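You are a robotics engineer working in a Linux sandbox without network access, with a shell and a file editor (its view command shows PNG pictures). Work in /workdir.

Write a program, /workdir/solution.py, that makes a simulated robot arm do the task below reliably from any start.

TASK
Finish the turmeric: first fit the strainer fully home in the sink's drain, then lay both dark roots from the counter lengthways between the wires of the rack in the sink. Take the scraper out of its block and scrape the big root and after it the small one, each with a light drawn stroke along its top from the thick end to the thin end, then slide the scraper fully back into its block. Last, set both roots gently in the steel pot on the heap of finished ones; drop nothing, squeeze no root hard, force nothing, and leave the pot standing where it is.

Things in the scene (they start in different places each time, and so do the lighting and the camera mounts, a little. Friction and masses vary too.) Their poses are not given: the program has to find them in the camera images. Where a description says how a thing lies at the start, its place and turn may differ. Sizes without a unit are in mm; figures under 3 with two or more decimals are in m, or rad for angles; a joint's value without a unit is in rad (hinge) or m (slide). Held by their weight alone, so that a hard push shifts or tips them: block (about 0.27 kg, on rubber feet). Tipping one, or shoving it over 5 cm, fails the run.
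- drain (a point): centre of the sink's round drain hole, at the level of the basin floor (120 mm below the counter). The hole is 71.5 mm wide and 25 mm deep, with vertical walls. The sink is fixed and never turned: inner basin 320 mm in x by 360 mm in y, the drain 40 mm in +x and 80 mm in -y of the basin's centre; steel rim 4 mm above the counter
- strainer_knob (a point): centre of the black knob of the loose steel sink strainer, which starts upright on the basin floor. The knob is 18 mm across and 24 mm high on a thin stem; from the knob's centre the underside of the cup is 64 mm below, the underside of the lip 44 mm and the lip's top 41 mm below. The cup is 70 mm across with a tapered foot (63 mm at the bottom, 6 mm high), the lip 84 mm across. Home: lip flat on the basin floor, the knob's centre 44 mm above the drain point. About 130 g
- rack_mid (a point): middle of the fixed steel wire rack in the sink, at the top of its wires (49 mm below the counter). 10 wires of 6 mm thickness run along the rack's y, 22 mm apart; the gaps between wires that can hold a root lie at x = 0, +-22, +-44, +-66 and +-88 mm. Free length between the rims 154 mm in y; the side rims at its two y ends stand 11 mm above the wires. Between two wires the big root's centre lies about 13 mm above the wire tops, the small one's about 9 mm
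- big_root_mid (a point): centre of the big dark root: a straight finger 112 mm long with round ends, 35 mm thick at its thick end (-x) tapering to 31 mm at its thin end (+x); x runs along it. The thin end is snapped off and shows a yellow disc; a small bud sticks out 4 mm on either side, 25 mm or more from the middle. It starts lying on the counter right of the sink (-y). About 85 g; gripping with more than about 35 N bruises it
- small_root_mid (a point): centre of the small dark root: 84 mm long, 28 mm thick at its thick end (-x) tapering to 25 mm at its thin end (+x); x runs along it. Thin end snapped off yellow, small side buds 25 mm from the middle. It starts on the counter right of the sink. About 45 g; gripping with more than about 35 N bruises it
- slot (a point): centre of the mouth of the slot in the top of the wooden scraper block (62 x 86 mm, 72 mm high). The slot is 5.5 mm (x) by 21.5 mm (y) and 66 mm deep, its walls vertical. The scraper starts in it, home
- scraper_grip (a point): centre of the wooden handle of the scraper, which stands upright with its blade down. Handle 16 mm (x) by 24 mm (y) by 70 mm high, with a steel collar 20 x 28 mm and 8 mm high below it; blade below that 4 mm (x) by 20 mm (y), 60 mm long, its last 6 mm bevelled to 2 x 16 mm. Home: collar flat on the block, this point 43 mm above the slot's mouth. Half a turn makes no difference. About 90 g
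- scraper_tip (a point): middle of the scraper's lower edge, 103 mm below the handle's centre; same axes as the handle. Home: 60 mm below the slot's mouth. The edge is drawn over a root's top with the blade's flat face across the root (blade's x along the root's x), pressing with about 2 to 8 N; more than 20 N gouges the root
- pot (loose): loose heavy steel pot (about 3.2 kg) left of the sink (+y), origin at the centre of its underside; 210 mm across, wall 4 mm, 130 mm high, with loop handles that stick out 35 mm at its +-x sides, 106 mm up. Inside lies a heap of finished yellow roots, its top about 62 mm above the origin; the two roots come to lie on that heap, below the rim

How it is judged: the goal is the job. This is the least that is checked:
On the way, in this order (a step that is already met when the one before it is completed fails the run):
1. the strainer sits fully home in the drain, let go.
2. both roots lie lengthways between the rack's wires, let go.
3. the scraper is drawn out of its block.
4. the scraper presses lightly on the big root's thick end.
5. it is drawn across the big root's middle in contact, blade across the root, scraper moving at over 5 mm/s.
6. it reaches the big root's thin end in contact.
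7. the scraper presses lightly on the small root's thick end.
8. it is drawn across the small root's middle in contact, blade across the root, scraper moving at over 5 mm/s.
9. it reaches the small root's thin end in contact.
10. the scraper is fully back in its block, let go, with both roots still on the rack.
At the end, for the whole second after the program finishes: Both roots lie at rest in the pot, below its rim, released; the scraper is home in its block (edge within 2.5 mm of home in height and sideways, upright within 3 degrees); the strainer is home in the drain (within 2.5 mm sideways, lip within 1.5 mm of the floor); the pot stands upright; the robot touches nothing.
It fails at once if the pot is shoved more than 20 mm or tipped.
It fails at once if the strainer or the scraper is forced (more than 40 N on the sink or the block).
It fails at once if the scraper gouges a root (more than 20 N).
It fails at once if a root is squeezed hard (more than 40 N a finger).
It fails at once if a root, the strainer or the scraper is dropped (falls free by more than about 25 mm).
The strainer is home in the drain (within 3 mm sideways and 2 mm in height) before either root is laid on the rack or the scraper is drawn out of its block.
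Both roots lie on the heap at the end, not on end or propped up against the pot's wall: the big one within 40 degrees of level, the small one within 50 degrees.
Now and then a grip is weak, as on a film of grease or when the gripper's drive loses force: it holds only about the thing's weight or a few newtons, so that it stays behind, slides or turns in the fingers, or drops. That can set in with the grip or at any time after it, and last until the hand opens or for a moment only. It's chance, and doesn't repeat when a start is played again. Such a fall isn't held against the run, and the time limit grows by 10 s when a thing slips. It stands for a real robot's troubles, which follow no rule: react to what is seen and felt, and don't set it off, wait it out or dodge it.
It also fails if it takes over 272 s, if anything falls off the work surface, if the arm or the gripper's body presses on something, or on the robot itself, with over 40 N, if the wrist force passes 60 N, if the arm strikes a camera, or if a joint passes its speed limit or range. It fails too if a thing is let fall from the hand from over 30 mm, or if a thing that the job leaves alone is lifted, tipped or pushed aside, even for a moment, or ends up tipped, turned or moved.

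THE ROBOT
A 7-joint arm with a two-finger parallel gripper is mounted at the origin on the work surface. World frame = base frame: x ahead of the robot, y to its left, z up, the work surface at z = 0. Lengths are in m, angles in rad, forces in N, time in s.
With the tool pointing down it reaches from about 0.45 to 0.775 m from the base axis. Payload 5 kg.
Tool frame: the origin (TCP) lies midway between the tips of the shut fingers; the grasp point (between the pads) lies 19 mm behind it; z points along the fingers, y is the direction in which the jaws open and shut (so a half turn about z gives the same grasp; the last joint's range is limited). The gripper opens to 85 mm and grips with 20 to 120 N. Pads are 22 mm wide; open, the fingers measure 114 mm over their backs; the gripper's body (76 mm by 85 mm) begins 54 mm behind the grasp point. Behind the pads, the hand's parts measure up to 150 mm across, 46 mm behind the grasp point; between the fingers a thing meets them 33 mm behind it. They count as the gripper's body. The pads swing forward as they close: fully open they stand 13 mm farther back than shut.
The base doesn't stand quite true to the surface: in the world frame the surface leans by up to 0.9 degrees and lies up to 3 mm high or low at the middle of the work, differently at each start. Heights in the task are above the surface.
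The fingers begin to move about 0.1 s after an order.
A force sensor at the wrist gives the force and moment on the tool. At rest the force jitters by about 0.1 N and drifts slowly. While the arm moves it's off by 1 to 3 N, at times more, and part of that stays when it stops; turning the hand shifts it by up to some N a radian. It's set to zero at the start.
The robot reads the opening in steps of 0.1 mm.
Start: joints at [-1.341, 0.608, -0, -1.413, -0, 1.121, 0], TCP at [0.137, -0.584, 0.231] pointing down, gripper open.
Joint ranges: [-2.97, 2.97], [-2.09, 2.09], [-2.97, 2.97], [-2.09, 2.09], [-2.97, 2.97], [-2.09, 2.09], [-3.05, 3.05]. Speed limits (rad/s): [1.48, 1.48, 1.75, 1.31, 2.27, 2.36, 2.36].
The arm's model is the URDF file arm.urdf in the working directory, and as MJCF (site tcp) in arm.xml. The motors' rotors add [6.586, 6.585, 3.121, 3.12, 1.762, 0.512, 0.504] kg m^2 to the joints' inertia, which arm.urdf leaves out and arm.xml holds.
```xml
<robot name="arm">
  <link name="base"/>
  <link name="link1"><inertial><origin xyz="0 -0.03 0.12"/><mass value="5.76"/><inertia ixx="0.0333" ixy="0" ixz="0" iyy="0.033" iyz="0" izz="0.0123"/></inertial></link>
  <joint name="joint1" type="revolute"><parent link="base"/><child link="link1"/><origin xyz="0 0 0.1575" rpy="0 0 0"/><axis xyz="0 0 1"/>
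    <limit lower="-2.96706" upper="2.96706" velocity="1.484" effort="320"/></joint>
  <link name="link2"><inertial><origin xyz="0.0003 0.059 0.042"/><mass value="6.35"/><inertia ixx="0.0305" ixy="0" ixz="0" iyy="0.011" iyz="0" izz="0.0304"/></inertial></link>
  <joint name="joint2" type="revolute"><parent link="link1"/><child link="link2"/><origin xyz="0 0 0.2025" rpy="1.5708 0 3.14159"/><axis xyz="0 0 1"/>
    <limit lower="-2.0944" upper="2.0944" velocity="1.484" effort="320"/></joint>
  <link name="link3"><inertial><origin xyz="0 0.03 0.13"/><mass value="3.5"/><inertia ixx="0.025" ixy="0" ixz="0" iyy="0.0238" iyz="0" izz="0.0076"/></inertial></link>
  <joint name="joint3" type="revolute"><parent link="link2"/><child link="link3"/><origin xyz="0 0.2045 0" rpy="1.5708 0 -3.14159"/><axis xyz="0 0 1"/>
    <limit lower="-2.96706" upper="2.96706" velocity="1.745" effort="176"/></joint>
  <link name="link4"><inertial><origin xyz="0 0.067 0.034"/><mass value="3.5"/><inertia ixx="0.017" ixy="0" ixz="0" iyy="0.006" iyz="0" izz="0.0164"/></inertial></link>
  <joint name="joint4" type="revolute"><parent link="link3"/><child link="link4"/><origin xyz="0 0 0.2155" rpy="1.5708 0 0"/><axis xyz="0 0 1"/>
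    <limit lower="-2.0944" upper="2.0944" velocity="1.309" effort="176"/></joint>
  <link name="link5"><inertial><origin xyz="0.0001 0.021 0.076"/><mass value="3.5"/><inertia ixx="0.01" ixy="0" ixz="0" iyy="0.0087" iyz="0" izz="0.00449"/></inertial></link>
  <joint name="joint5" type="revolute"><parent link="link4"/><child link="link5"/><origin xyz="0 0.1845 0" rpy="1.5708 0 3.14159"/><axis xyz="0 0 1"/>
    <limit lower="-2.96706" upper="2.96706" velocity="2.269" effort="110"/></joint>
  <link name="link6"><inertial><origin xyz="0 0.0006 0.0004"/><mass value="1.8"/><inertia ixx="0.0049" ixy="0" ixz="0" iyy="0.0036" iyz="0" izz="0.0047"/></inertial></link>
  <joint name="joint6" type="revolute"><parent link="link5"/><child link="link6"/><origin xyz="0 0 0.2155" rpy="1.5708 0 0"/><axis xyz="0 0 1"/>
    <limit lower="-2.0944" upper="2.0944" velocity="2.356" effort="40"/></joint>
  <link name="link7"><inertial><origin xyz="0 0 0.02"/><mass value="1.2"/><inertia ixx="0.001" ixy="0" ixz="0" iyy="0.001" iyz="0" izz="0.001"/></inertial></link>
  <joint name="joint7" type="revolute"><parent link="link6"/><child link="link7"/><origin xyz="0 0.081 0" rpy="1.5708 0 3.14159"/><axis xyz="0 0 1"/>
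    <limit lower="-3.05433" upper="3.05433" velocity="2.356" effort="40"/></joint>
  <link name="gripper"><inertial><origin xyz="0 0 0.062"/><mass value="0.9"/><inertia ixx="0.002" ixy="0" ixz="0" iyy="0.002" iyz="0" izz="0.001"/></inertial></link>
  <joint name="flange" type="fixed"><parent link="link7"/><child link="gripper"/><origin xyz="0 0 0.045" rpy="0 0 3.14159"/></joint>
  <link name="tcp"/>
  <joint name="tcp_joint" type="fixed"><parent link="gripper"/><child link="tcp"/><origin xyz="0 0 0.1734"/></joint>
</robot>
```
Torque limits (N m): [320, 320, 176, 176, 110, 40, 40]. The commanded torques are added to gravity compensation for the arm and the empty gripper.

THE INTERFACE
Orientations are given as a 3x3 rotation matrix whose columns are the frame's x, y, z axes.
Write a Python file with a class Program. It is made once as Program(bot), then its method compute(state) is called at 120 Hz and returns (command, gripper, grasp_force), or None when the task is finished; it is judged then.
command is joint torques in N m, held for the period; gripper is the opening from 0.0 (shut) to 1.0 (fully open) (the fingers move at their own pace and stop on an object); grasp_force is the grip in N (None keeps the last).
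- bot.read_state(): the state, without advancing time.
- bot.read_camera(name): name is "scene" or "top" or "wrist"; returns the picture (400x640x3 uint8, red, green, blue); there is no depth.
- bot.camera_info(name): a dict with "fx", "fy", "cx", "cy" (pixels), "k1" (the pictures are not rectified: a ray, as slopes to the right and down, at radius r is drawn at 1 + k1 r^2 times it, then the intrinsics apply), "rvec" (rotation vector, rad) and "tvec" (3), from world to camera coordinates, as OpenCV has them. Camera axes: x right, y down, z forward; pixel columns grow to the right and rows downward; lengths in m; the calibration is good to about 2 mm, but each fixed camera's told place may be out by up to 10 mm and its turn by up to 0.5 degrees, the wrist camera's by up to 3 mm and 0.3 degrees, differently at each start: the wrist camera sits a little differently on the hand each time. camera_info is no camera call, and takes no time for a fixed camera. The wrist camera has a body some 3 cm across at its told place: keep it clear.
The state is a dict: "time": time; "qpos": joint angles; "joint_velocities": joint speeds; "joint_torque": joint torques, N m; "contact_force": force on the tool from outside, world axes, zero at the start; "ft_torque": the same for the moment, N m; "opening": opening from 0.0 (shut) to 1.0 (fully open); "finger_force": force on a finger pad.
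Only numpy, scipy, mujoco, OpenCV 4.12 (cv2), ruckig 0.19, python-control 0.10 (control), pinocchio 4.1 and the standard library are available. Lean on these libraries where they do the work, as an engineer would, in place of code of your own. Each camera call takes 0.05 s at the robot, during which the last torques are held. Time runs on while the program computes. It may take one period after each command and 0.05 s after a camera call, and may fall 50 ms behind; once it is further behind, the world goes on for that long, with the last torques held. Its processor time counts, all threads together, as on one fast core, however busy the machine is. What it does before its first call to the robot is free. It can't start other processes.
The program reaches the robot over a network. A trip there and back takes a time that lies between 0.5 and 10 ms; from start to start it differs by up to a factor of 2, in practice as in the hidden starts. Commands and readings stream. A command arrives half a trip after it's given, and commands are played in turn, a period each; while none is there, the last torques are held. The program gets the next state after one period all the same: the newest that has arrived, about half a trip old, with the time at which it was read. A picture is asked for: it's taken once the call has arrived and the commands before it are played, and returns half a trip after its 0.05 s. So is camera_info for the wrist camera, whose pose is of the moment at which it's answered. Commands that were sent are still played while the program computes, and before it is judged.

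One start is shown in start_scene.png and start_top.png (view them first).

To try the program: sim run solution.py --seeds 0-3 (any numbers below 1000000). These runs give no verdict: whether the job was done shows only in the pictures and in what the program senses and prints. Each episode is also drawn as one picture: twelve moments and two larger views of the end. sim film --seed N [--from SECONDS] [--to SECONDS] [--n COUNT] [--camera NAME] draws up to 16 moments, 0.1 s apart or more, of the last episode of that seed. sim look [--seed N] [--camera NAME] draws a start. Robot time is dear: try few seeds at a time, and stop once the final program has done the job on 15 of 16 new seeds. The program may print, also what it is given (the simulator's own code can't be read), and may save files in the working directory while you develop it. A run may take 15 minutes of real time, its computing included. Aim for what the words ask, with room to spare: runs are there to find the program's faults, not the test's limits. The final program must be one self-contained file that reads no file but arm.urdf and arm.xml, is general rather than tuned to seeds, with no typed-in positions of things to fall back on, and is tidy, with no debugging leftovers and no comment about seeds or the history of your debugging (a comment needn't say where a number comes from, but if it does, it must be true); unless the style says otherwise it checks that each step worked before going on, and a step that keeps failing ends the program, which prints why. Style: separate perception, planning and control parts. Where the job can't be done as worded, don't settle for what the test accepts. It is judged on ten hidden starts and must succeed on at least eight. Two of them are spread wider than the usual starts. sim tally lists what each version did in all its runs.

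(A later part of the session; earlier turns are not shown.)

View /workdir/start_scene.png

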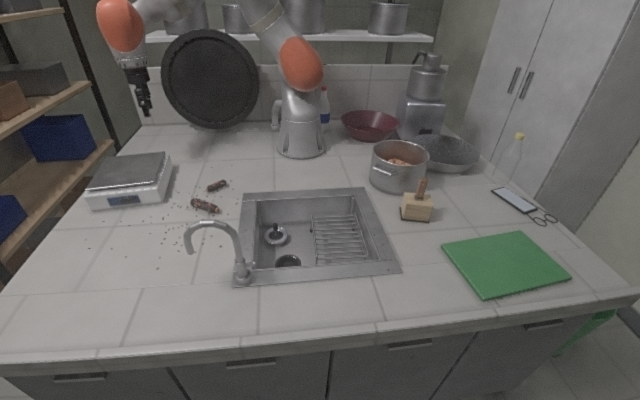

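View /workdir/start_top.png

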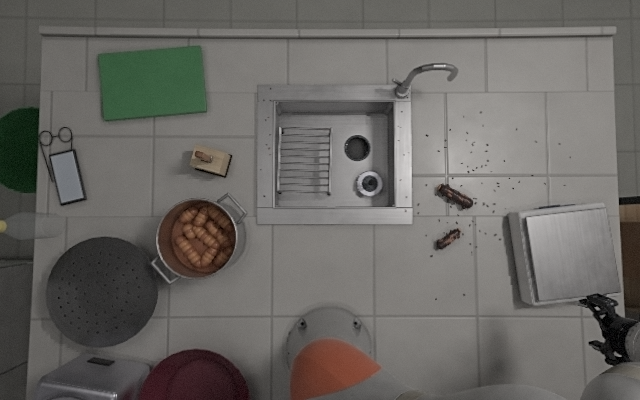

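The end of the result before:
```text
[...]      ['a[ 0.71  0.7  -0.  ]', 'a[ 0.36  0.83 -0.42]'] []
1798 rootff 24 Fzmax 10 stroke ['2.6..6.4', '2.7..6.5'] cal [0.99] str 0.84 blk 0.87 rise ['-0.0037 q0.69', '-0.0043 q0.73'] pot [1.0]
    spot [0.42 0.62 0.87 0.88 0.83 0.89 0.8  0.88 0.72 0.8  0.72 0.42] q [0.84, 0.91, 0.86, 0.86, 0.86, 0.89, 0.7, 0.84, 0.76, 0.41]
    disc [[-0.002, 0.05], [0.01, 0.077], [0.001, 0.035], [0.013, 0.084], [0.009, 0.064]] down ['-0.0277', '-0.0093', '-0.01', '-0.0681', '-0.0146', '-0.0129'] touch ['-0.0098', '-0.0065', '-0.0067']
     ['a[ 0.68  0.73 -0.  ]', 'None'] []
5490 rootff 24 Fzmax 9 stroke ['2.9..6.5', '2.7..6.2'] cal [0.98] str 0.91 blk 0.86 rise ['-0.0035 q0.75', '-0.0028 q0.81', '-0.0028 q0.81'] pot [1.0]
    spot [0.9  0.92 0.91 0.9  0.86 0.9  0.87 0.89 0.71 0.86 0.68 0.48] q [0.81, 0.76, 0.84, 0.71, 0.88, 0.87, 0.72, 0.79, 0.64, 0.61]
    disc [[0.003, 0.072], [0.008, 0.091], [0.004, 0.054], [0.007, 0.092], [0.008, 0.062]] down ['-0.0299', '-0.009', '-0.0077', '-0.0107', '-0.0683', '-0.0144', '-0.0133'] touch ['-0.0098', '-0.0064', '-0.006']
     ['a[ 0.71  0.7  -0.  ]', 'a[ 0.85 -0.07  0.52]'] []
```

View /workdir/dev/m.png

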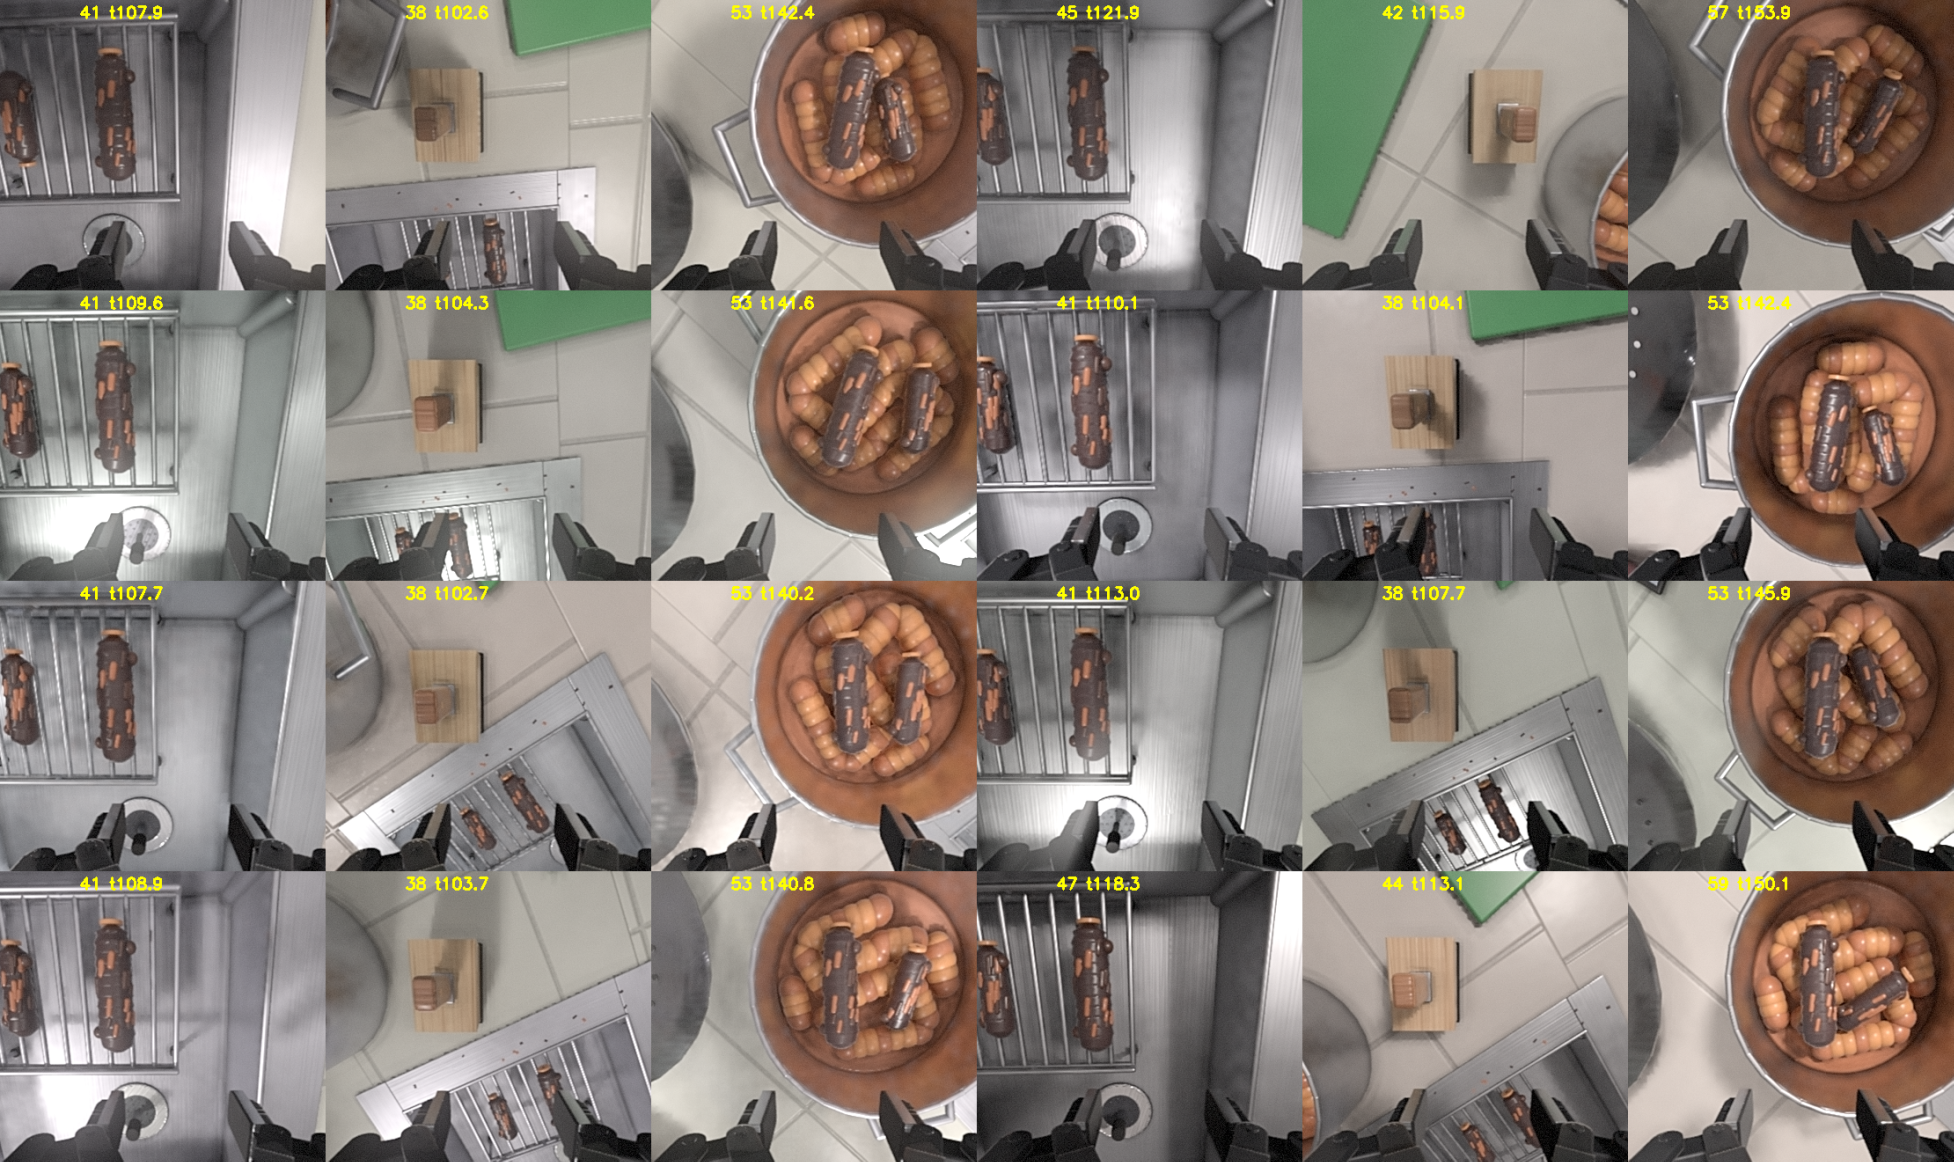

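```bash
cd /workdir; mkdir -p dev/looks; for s in $(seq 500 547); do f=$(sim look --seed $s --camera top | awk '{print $2}'); cp $f dev/looks/$s.png; done
cat > dev/t6.py <<'E'
from lib import *
import re
L,V=load(1798);top=V[0];o=[]
T=[top,load(3840)[1][0]]+[View(cv2.imread(f)[...,::-1].copy(),top.lens,top.camera) for f in sorted(glob.glob('dev/looks/*'))]
ch=sys.argv[1];S=[]
for t in T:
    t.draw=t.image[...,::-1].copy()
    d=spot_drain(t);b=d-DRAIN_IN_BASIN;pot=spot_pot(t,b);s=spot_block([t],b+(-.06,.45,.072),.32,pot)
    sc=find_patch([t],'wood',b+(-.06,.45,.072),.32,(.086,.062),lambda v,p:sighted_through_pot(v,p,pot,.015))[0]
    sb,B=spot_root([t],BIG_ROOT,b+(-.08,-.38,.016),.32,[],pot,ch);ss,Sm=spot_root([t],SMALL_ROOT,b+(-.08,-.38,.016),.32,[B],pot,ch);s2,_=spot_root([t],BIG_ROOT,b+(-.08,-.38,.016),.32,[B],pot,ch);s3,_=spot_root([t],SMALL_ROOT,b+(-.08,-.38,.016),.32,[B,Sm],pot,ch)
    S.append((sc,sb,sb-s2,ss,s3))
    for p,c in zip(t.project(np.array([d,pot,s.p,B.centre,Sm.centre])),[(0,255,255),(255,0,0),(255,0,255),(0,0,255),(0,255,0)]):cv2.circle(t.draw,tuple(np.int32(p)),5,c,2)
S=np.array(S);print(S[:2],S.min(0),S.max(0),S.argmin(0))
sheet(T,7,crop=(80,320,90,540),z=.63)
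E
dev/py dev/t6.py warm
```

View /workdir/dev/m.png

```text
Traceback (most recent call last):
  File "/workdir/dev/t6.py", line 8, in <module>
    d=spot_drain(t);b=d-DRAIN_IN_BASIN;pot=spot_pot(t,b);s=spot_block([t],b+(-.06,.45,.072),.32,pot)
                                                           ~~~~~~~~~~^^^^^^^^^^^^^^^^^^^^^^^^^^^^^^^
  File "<string>", line 554, in spot_block
lib.StepFailed: the scraper's block is not to be seen
```

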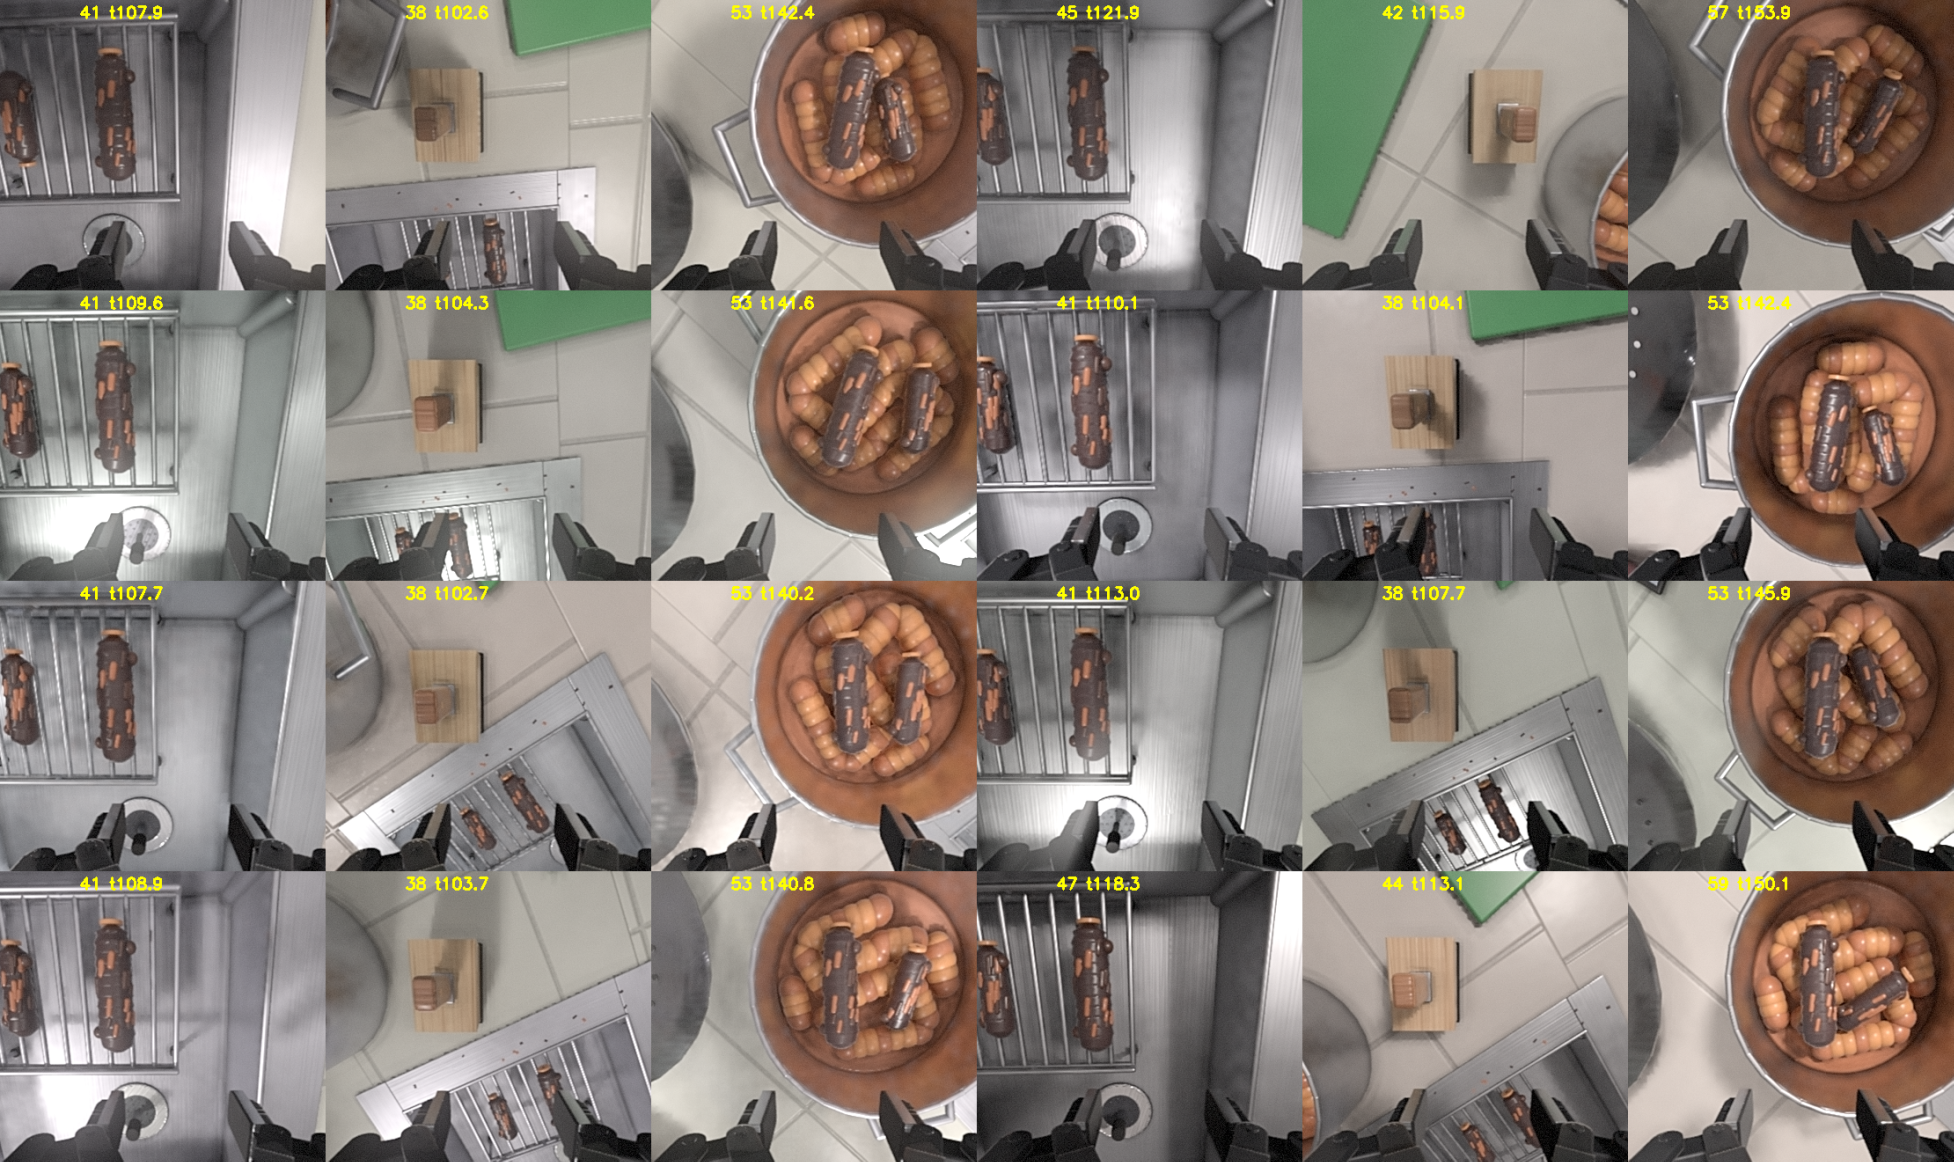

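```bash
cd /workdir; sed -i 's/;s=spot_block.*//; s/    sc=find_patch\(.*\)\[0\]$/    sc,c,_=find_patch\1;s=Pose(c,None)/' dev/t6.py; cat >> dev/t6.py <<'E'
print(S[:,0].round(2),S[:,1].round(2))
o=[]
for i in list(np.argsort(S[:,0])[:2])+list(np.argsort(S[:,1])[:2]):
    t=T[i];o.append(np.hstack([t.draw]+[cv2.cvtColor(np.uint8(255*c),cv2.COLOR_GRAY2BGR) for c in (t.warm,t.wood)]))
cv2.imwrite('dev/s1.png',np.vstack(o))
E
dev/py dev/t6.py warm
```

View /workdir/dev/m.png

View /workdir/dev/s1.png

```text
[[0.8751 0.4249 0.0204 0.6192 0.0142]
 [0.7533 0.6905 0.2331 0.7271 0.0054]] [0.3658 0.4249 0.0204 0.4696 0.0037] [0.9002 0.9438 0.3173 0.9479 0.1113] [28  0  0 24 21]
[0.88 0.75 0.87 0.8  0.82 0.81 0.79 0.89 0.8  0.76 0.76 0.81 0.81 0.84 0.7  0.68 0.85 0.87 0.9  0.82 0.86 0.87 0.8  0.89 0.78 0.82 0.83 0.9  0.37 0.79 0.53 0.89 0.84 0.74 0.84 0.84 0.81 0.84 0.89
 0.81 0.89 0.82 0.79 0.79 0.81 0.73 0.57 0.86 0.89 0.81] [0.42 0.69 0.86 0.91 0.91 0.94 0.91 0.92 0.92 0.91 0.76 0.89 0.75 0.89 0.93 0.9  0.83 0.92 0.92 0.87 0.93 0.74 0.84 0.78 0.52 0.67 0.92 0.91 0.8  0.9  0.91 0.91 0.86 0.91 0.79 0.84 0.91 0.69 0.91
 0.86 0.87 0.91 0.94 0.92 0.93 0.94 0.83 0.93 0.93 0.9 ]
```

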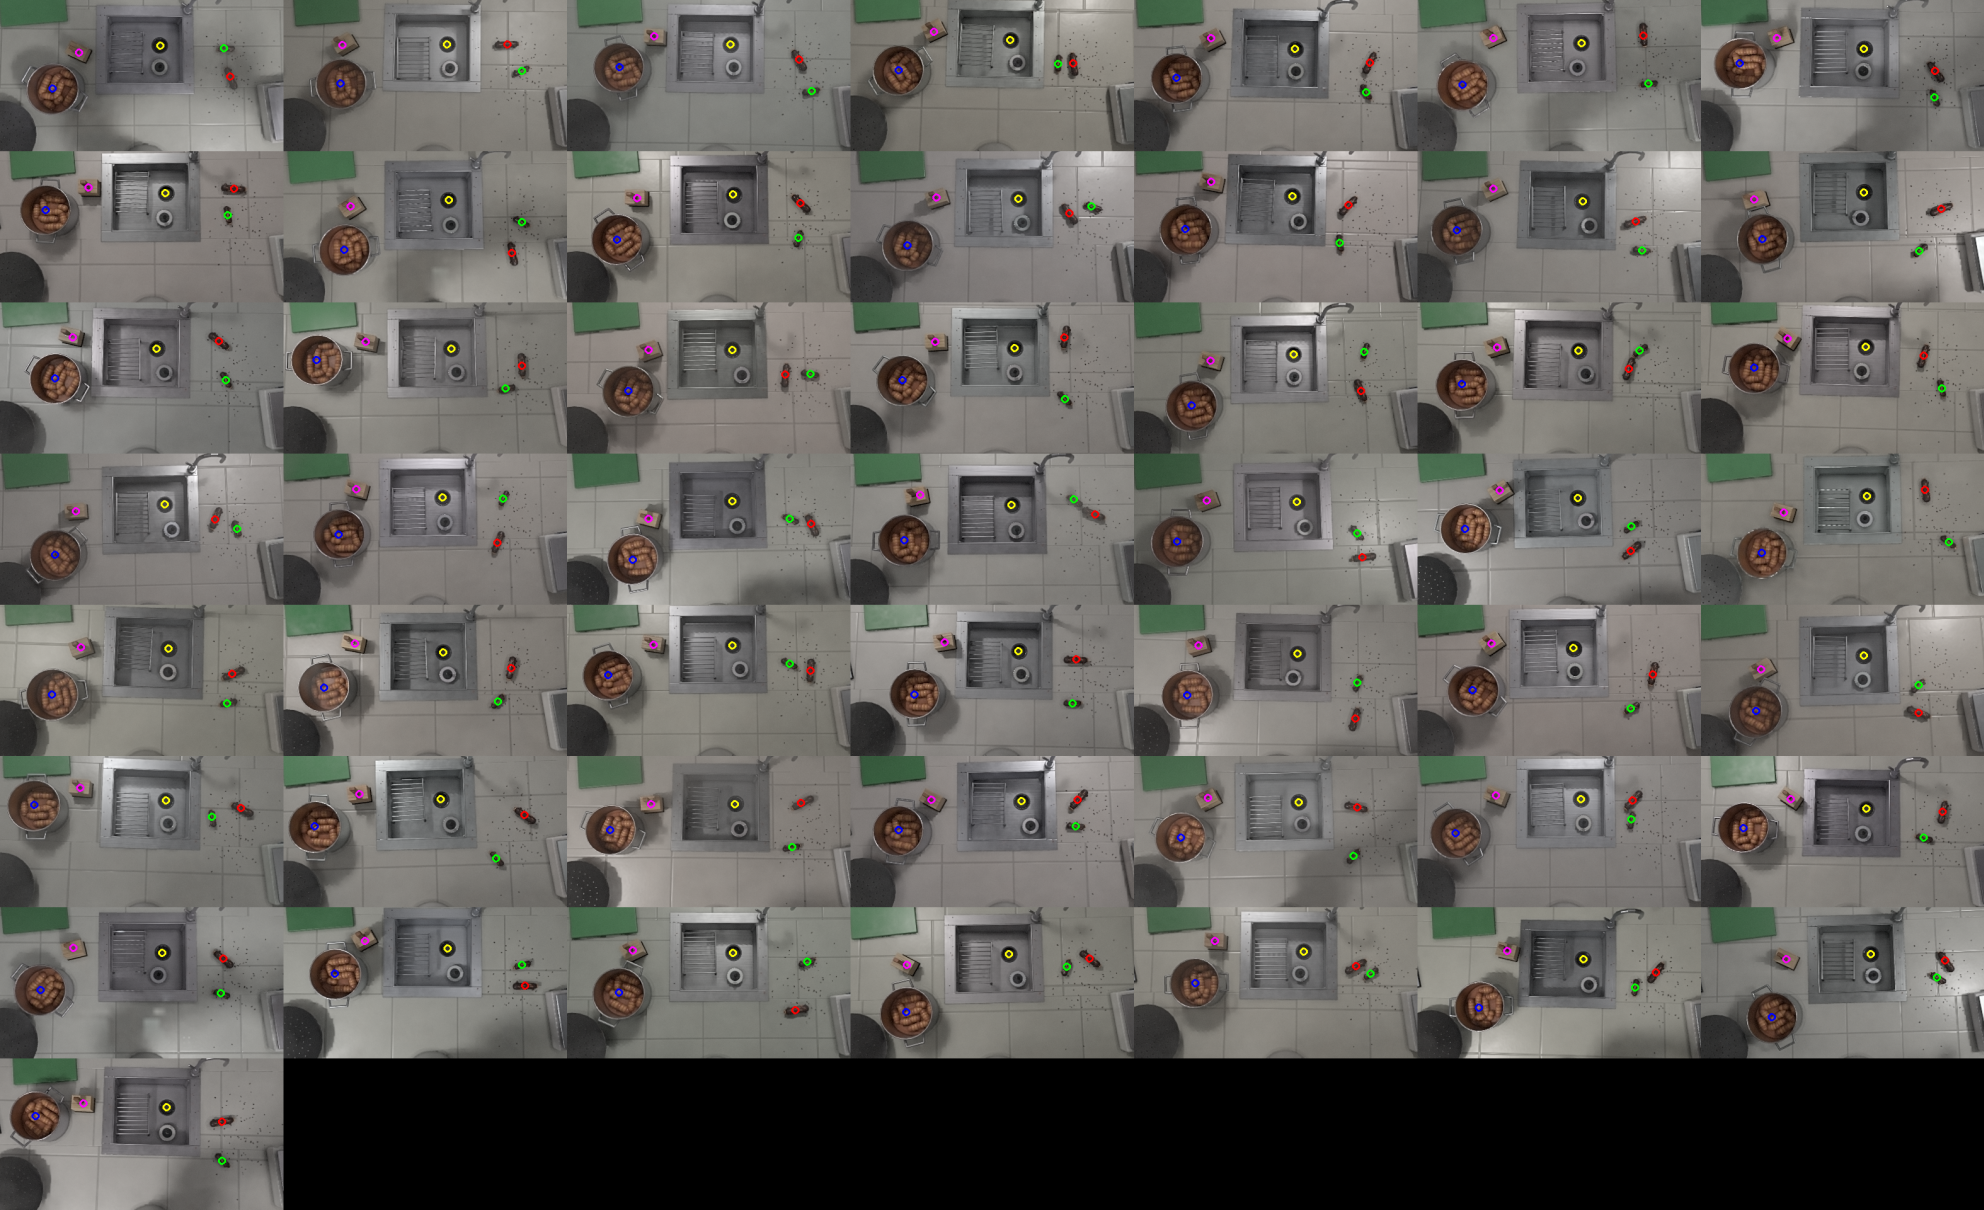

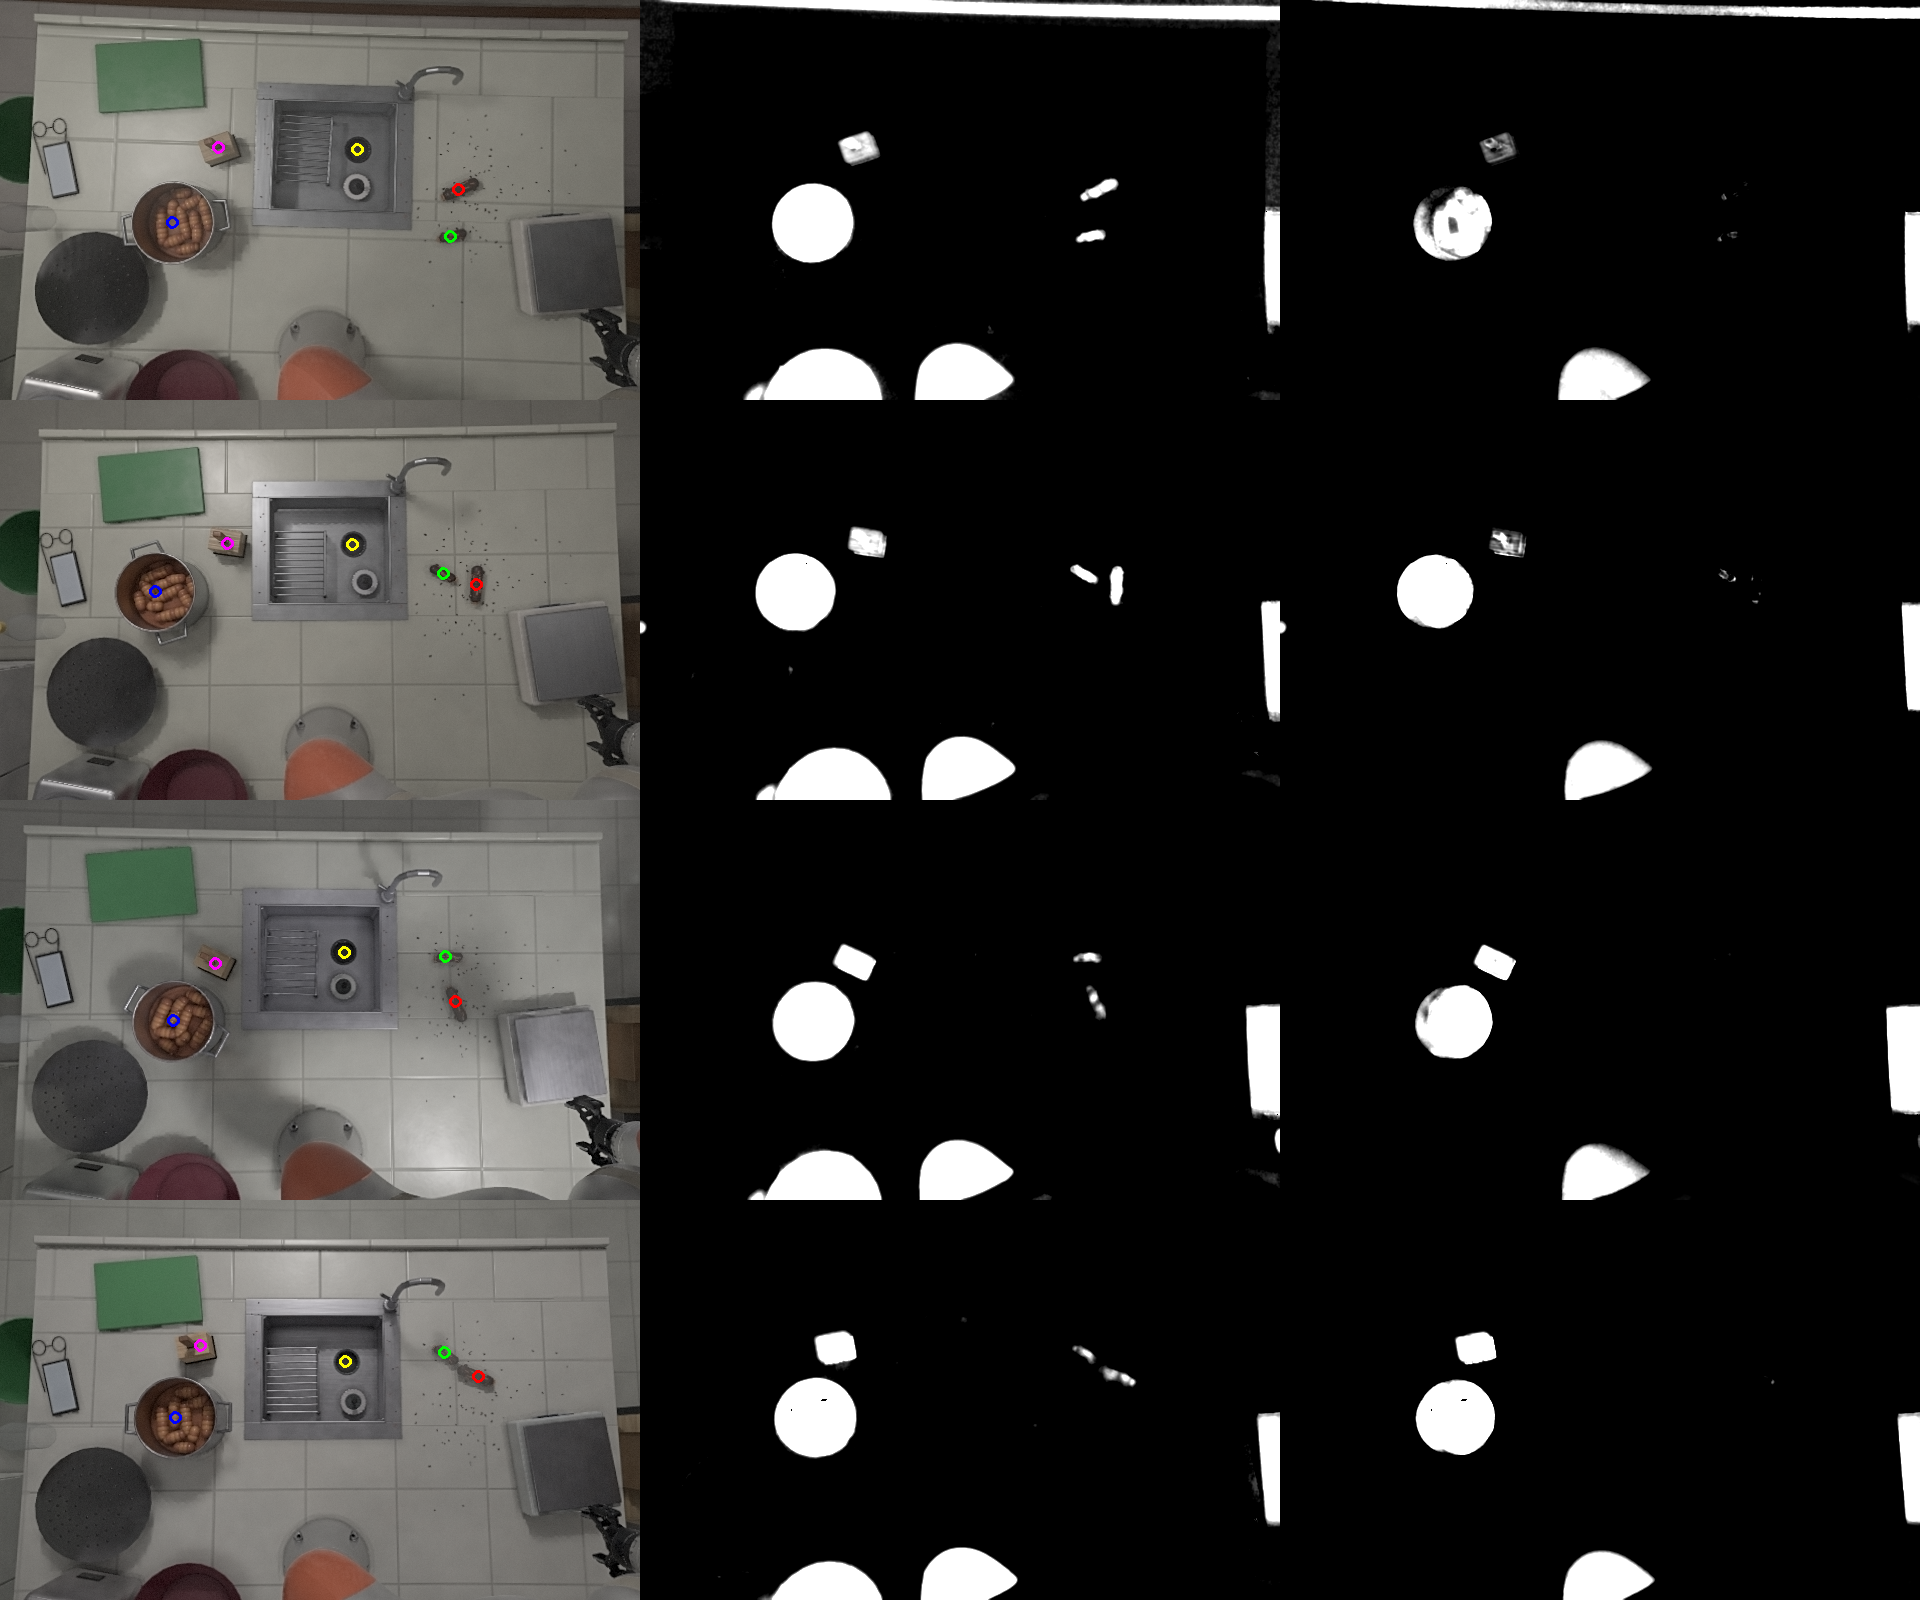

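```bash
cd /workdir; dev/py - <<'E'
from ed import *
sub(1,'''    @cached_property
    def dull(self):''','''    @cached_property
    def swarthy(self):
        """1 on a root seen from afar on the counter, even if glare washes its colour out."""
        ground = cv2.morphologyEx(self.shade, cv2.MORPH_CLOSE, np.ones((25, 25), np.uint8))
        dark = np.clip((ground - self.shade - 0.1) / 0.2, 0, 1)
        tinted = np.clip((self.red - 0.004) / 0.014, 0, 1)
        return dark * np.maximum(tinted, 0.6 * cv2.dilate(tinted, np.ones((7, 7), np.uint8)))

    @cached_property
    def dull(self):''')
sub(1,'top.at("warm", grid) * np.float32(top.at("yellow", grid) > 0.015)','top.at("warm", grid)')
sub(1,'''views, "wood", around''','''views, "warm", around''')
sub(1,'''    if score < 0.5:
        raise StepFailed("the scraper's block is''','''    if score < 0.3:
        raise StepFailed("the scraper's block is''')
sub(1,"score = np.min(scores, axis=0)","score = np.min(scores, axis=0) + 3 * np.mean(scores, axis=0)")
sub(1,"if quality < 0.45:\n        raise StepFailed(\"the strainer","if quality < 0.35:\n        raise StepFailed(\"the strainer")
sub(3,'''found = spot_root([top], root, right, 0.32, scene.roots.values(), scene.pot)
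            if score < 0.4:''','''found = spot_root([top], root, right, 0.32, scene.roots.values(), scene.pot,
                                     "swarthy")
            if score < 0.3:''')
sub(3,'''        self.arm, self.cameras, self.scene = arm, cameras, scene
''','''        self.arm, self.cameras, self.scene = arm, cameras, scene
        self.standoffs = [0.06, 0.085, 0.04]   # how far the hand stands back from what it views

    def change_viewpoint(self):
        """Take the next pictures from a little elsewhere, in case glare spoiled the last."""
        self.standoffs.append(self.standoffs.pop(0))
''')
sub(3,"(-0.06, side, height)","(-self.standoffs[0], side, height)")
sub(3,"        inner = min(np.hypot(*(point - 0.06 * direction(yaw) + s * across)[:2]) for s in (-1, 1))","        middle = point - self.standoffs[0] * direction(yaw)\n        inner = min(np.hypot(*(middle + s * across)[:2]) for s in (-1, 1))")
sub(3,'''                print(f"Setback in {reason}.")
''','''                print(f"Setback in {reason}.")
                self.hand.change_viewpoint()
''')
block(3,"    def measure_block","    def carry_scraper",'''    def measure_block(self):
        """Measure the slot; returns whether the scraper is seen home in it."""
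        scene = self.scene
        scene.scraper_home = True
        yaw = self.hand.yaw_along(scene.slot.p, scene.slot.R[:, 1])
        views = yield from self.hand.look_twice(scene.slot.p, yaw, 0.11)
        scene.slot = fit_block(views, spot_block(views, scene.slot.p, 0.1, scene.pot))
        rise = scraper_rise(views, scene.slot)
        return rise is not None and rise < 0.002

    def grip_scraper(self):
        arm, scene = self.arm, self.scene
        home = scene.slot.shifted(HANDLE_OVER_SLOT * UP)
        yaw = self.hand.yaw_along(home.p, home.R[:, 1])
        grasp = Pose(home.p - 0.012 * UP, pointing_down(yaw))
        arm.finger_order = 0.036
        yield from arm.move(grasp.shifted(0.07 * UP))
        yield from arm.move(grasp, speed=0.06)
        yield from arm.tare()
        yield from arm.grip(2 * HANDLE_HALF[0], SCRAPER_GRIP)
        self.scraper = HeldScraper((yield from self.cameras.wrist()), grasp.inverse() @ home)
        scene.scraper_home = False

    def draw_scraper(self):
        yield from self.grip_scraper()
        for distance in (0.012, 0.056):
            yield from self.arm.slide_up(distance, 0.035)
            yield from self.check_scraper()

''')
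block(3,"    def scrape_roots",None,'''    def scrape_roots(self):
        if not self.scene.scraper_home and not (yield from self.measure_block()):
            raise JobFailed("the scraper fell out of the hand, and cannot be taken up lying down")
        if self.unscraped:
            if self.roots_disturbed:
                yield from self.persist("seeing to the roots on the rack", self.rerack_roots)
            yield from self.measure_block()
            yield from self.draw_scraper()
            while self.unscraped:
                yield from self.stroke(self.scene.roots[self.unscraped[0]])
                del self.unscraped[0]
            yield from self.stow_scraper()
        if not (yield from self.measure_block()):
            yield from self.grip_scraper()
            yield from self.stow_scraper()
''')
E
sed -i "s/\[t\],'wood'/[t],'warm'/" dev/t6.py; dev/py dev/t6.py swarthy | head -3
cat > dev/t7.py <<'E'
from lib import *
import lib,re
_fo=fit_outlines;Q=[0]
def fo(m,*a,**k):
    x,q=_fo(m,*a,**k);Q[0]=q;return x,q
lib.fit_outlines=fo;D=[]
for f in sorted(glob.glob('dev/data/*.txt')):
    s=open(f).read();m=re.search(r'fit_pot \[(.*?)\]',s)
    if 'Done' in s:D.append((np.array(m[1].split(),float),load(os.path.basename(f)[:-4])[1][-2:]))
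for ex,th,wr,k in [(1,.6,1,13),(.5,.68,1,13),(.5,.68,1,19),(.5,.68,1,25),(0,.75,1,19),(0,.8,0,19),(.5,.68,0,19),(.5,.75,0,25),(.3,.78,.4,21)]:
    R=[]
    for pot,vs in D:
        for v in vs:
            g=(wr*v.red+v.yellow)*v._sum**ex;h=np.percentile(g[v.red>.06],50)
            v.dull=cv2.morphologyEx(np.float32(np.clip((th-g/h)/.24,0,1)),cv2.MORPH_CLOSE,cv2.getStructuringElement(cv2.MORPH_ELLIPSE,(k,k)))
        o=[];row=[]
        for r in(BIG_ROOT,SMALL_ROOT):
            sc,r0=spot_root(vs,r,pot-.058*UP,.1,o,pot,'dull');r=fit_root(vs,r0,'dull') or r0;o=[r];row+=[sc,Q[0],abs(r.axis[2])]
        R.append(row)
    R=np.array(R);print(ex,th,wr,k,R.mean(0).round(2),R.min(0).round(2),R.max(0)[[2,5]].round(2))
E
dev/py dev/t7.py
```

View /workdir/dev/m.png

```text
[[0.855  0.7813 0.125  0.8294 0.088 ]
 [0.7638 0.856  0.186  0.8702 0.0929]] [0.7153 0.7718 0.001  0.7505 0.088 ] [0.8764 0.9278 0.2204 0.9393 0.379 ] [10 19 19 17  0]
[0.85 0.76 0.86 0.79 0.8  0.8  0.79 0.83 0.78 0.81 0.72 0.77 0.78 0.82 0.82 0.86 0.8  0.83 0.87 0.78 0.84 0.86 0.82 0.85 0.78 0.77 0.79 0.86 0.8  0.78 0.84 0.84 0.78 0.74 0.8  0.82 0.79 0.75 0.85
1 0.6 1 13 [0.66 0.59 0.06 0.44 0.44 0.17] [0.46 0.35 0.   0.24 0.14 0.  ] [0.27 0.44]
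0.5 0.68 1 13 [0.73 0.63 0.06 0.53 0.49 0.12] [0.58 0.31 0.   0.37 0.27 0.  ] [0.25 0.41]
0.5 0.68 1 19 [0.77 0.65 0.08 0.58 0.53 0.14] [0.62 0.29 0.   0.41 0.26 0.  ] [0.25 0.42]
0.5 0.68 1 25 [0.77 0.62 0.05 0.62 0.51 0.17] [0.63 0.34 0.   0.45 0.33 0.  ] [0.27 0.51]
0 0.75 1 19 [0.8  0.69 0.07 0.67 0.54 0.19] [0.7  0.37 0.   0.51 0.38 0.  ] [0.3  0.52]
0 0.8 0 19 [0.84 0.74 0.05 0.78 0.7  0.23] [0.8  0.58 0.   0.65 0.54 0.  ] [0.26 0.53]
0.5 0.68 0 19 [0.83 0.74 0.05 0.73 0.66 0.24] [0.8  0.62 0.   0.56 0.51 0.  ] [0.29 0.54]
0.5 0.75 0 25 [0.83 0.73 0.05 0.78 0.67 0.24] [0.77 0.57 0.   0.6  0.52 0.  ] [0.28 0.53]
0.3 0.78 0.4 21 [0.83 0.73 0.04 0.74 0.64 0.26] [0.76 0.63 0.   0.59 0.4  0.  ] [0.27 0.59]
```

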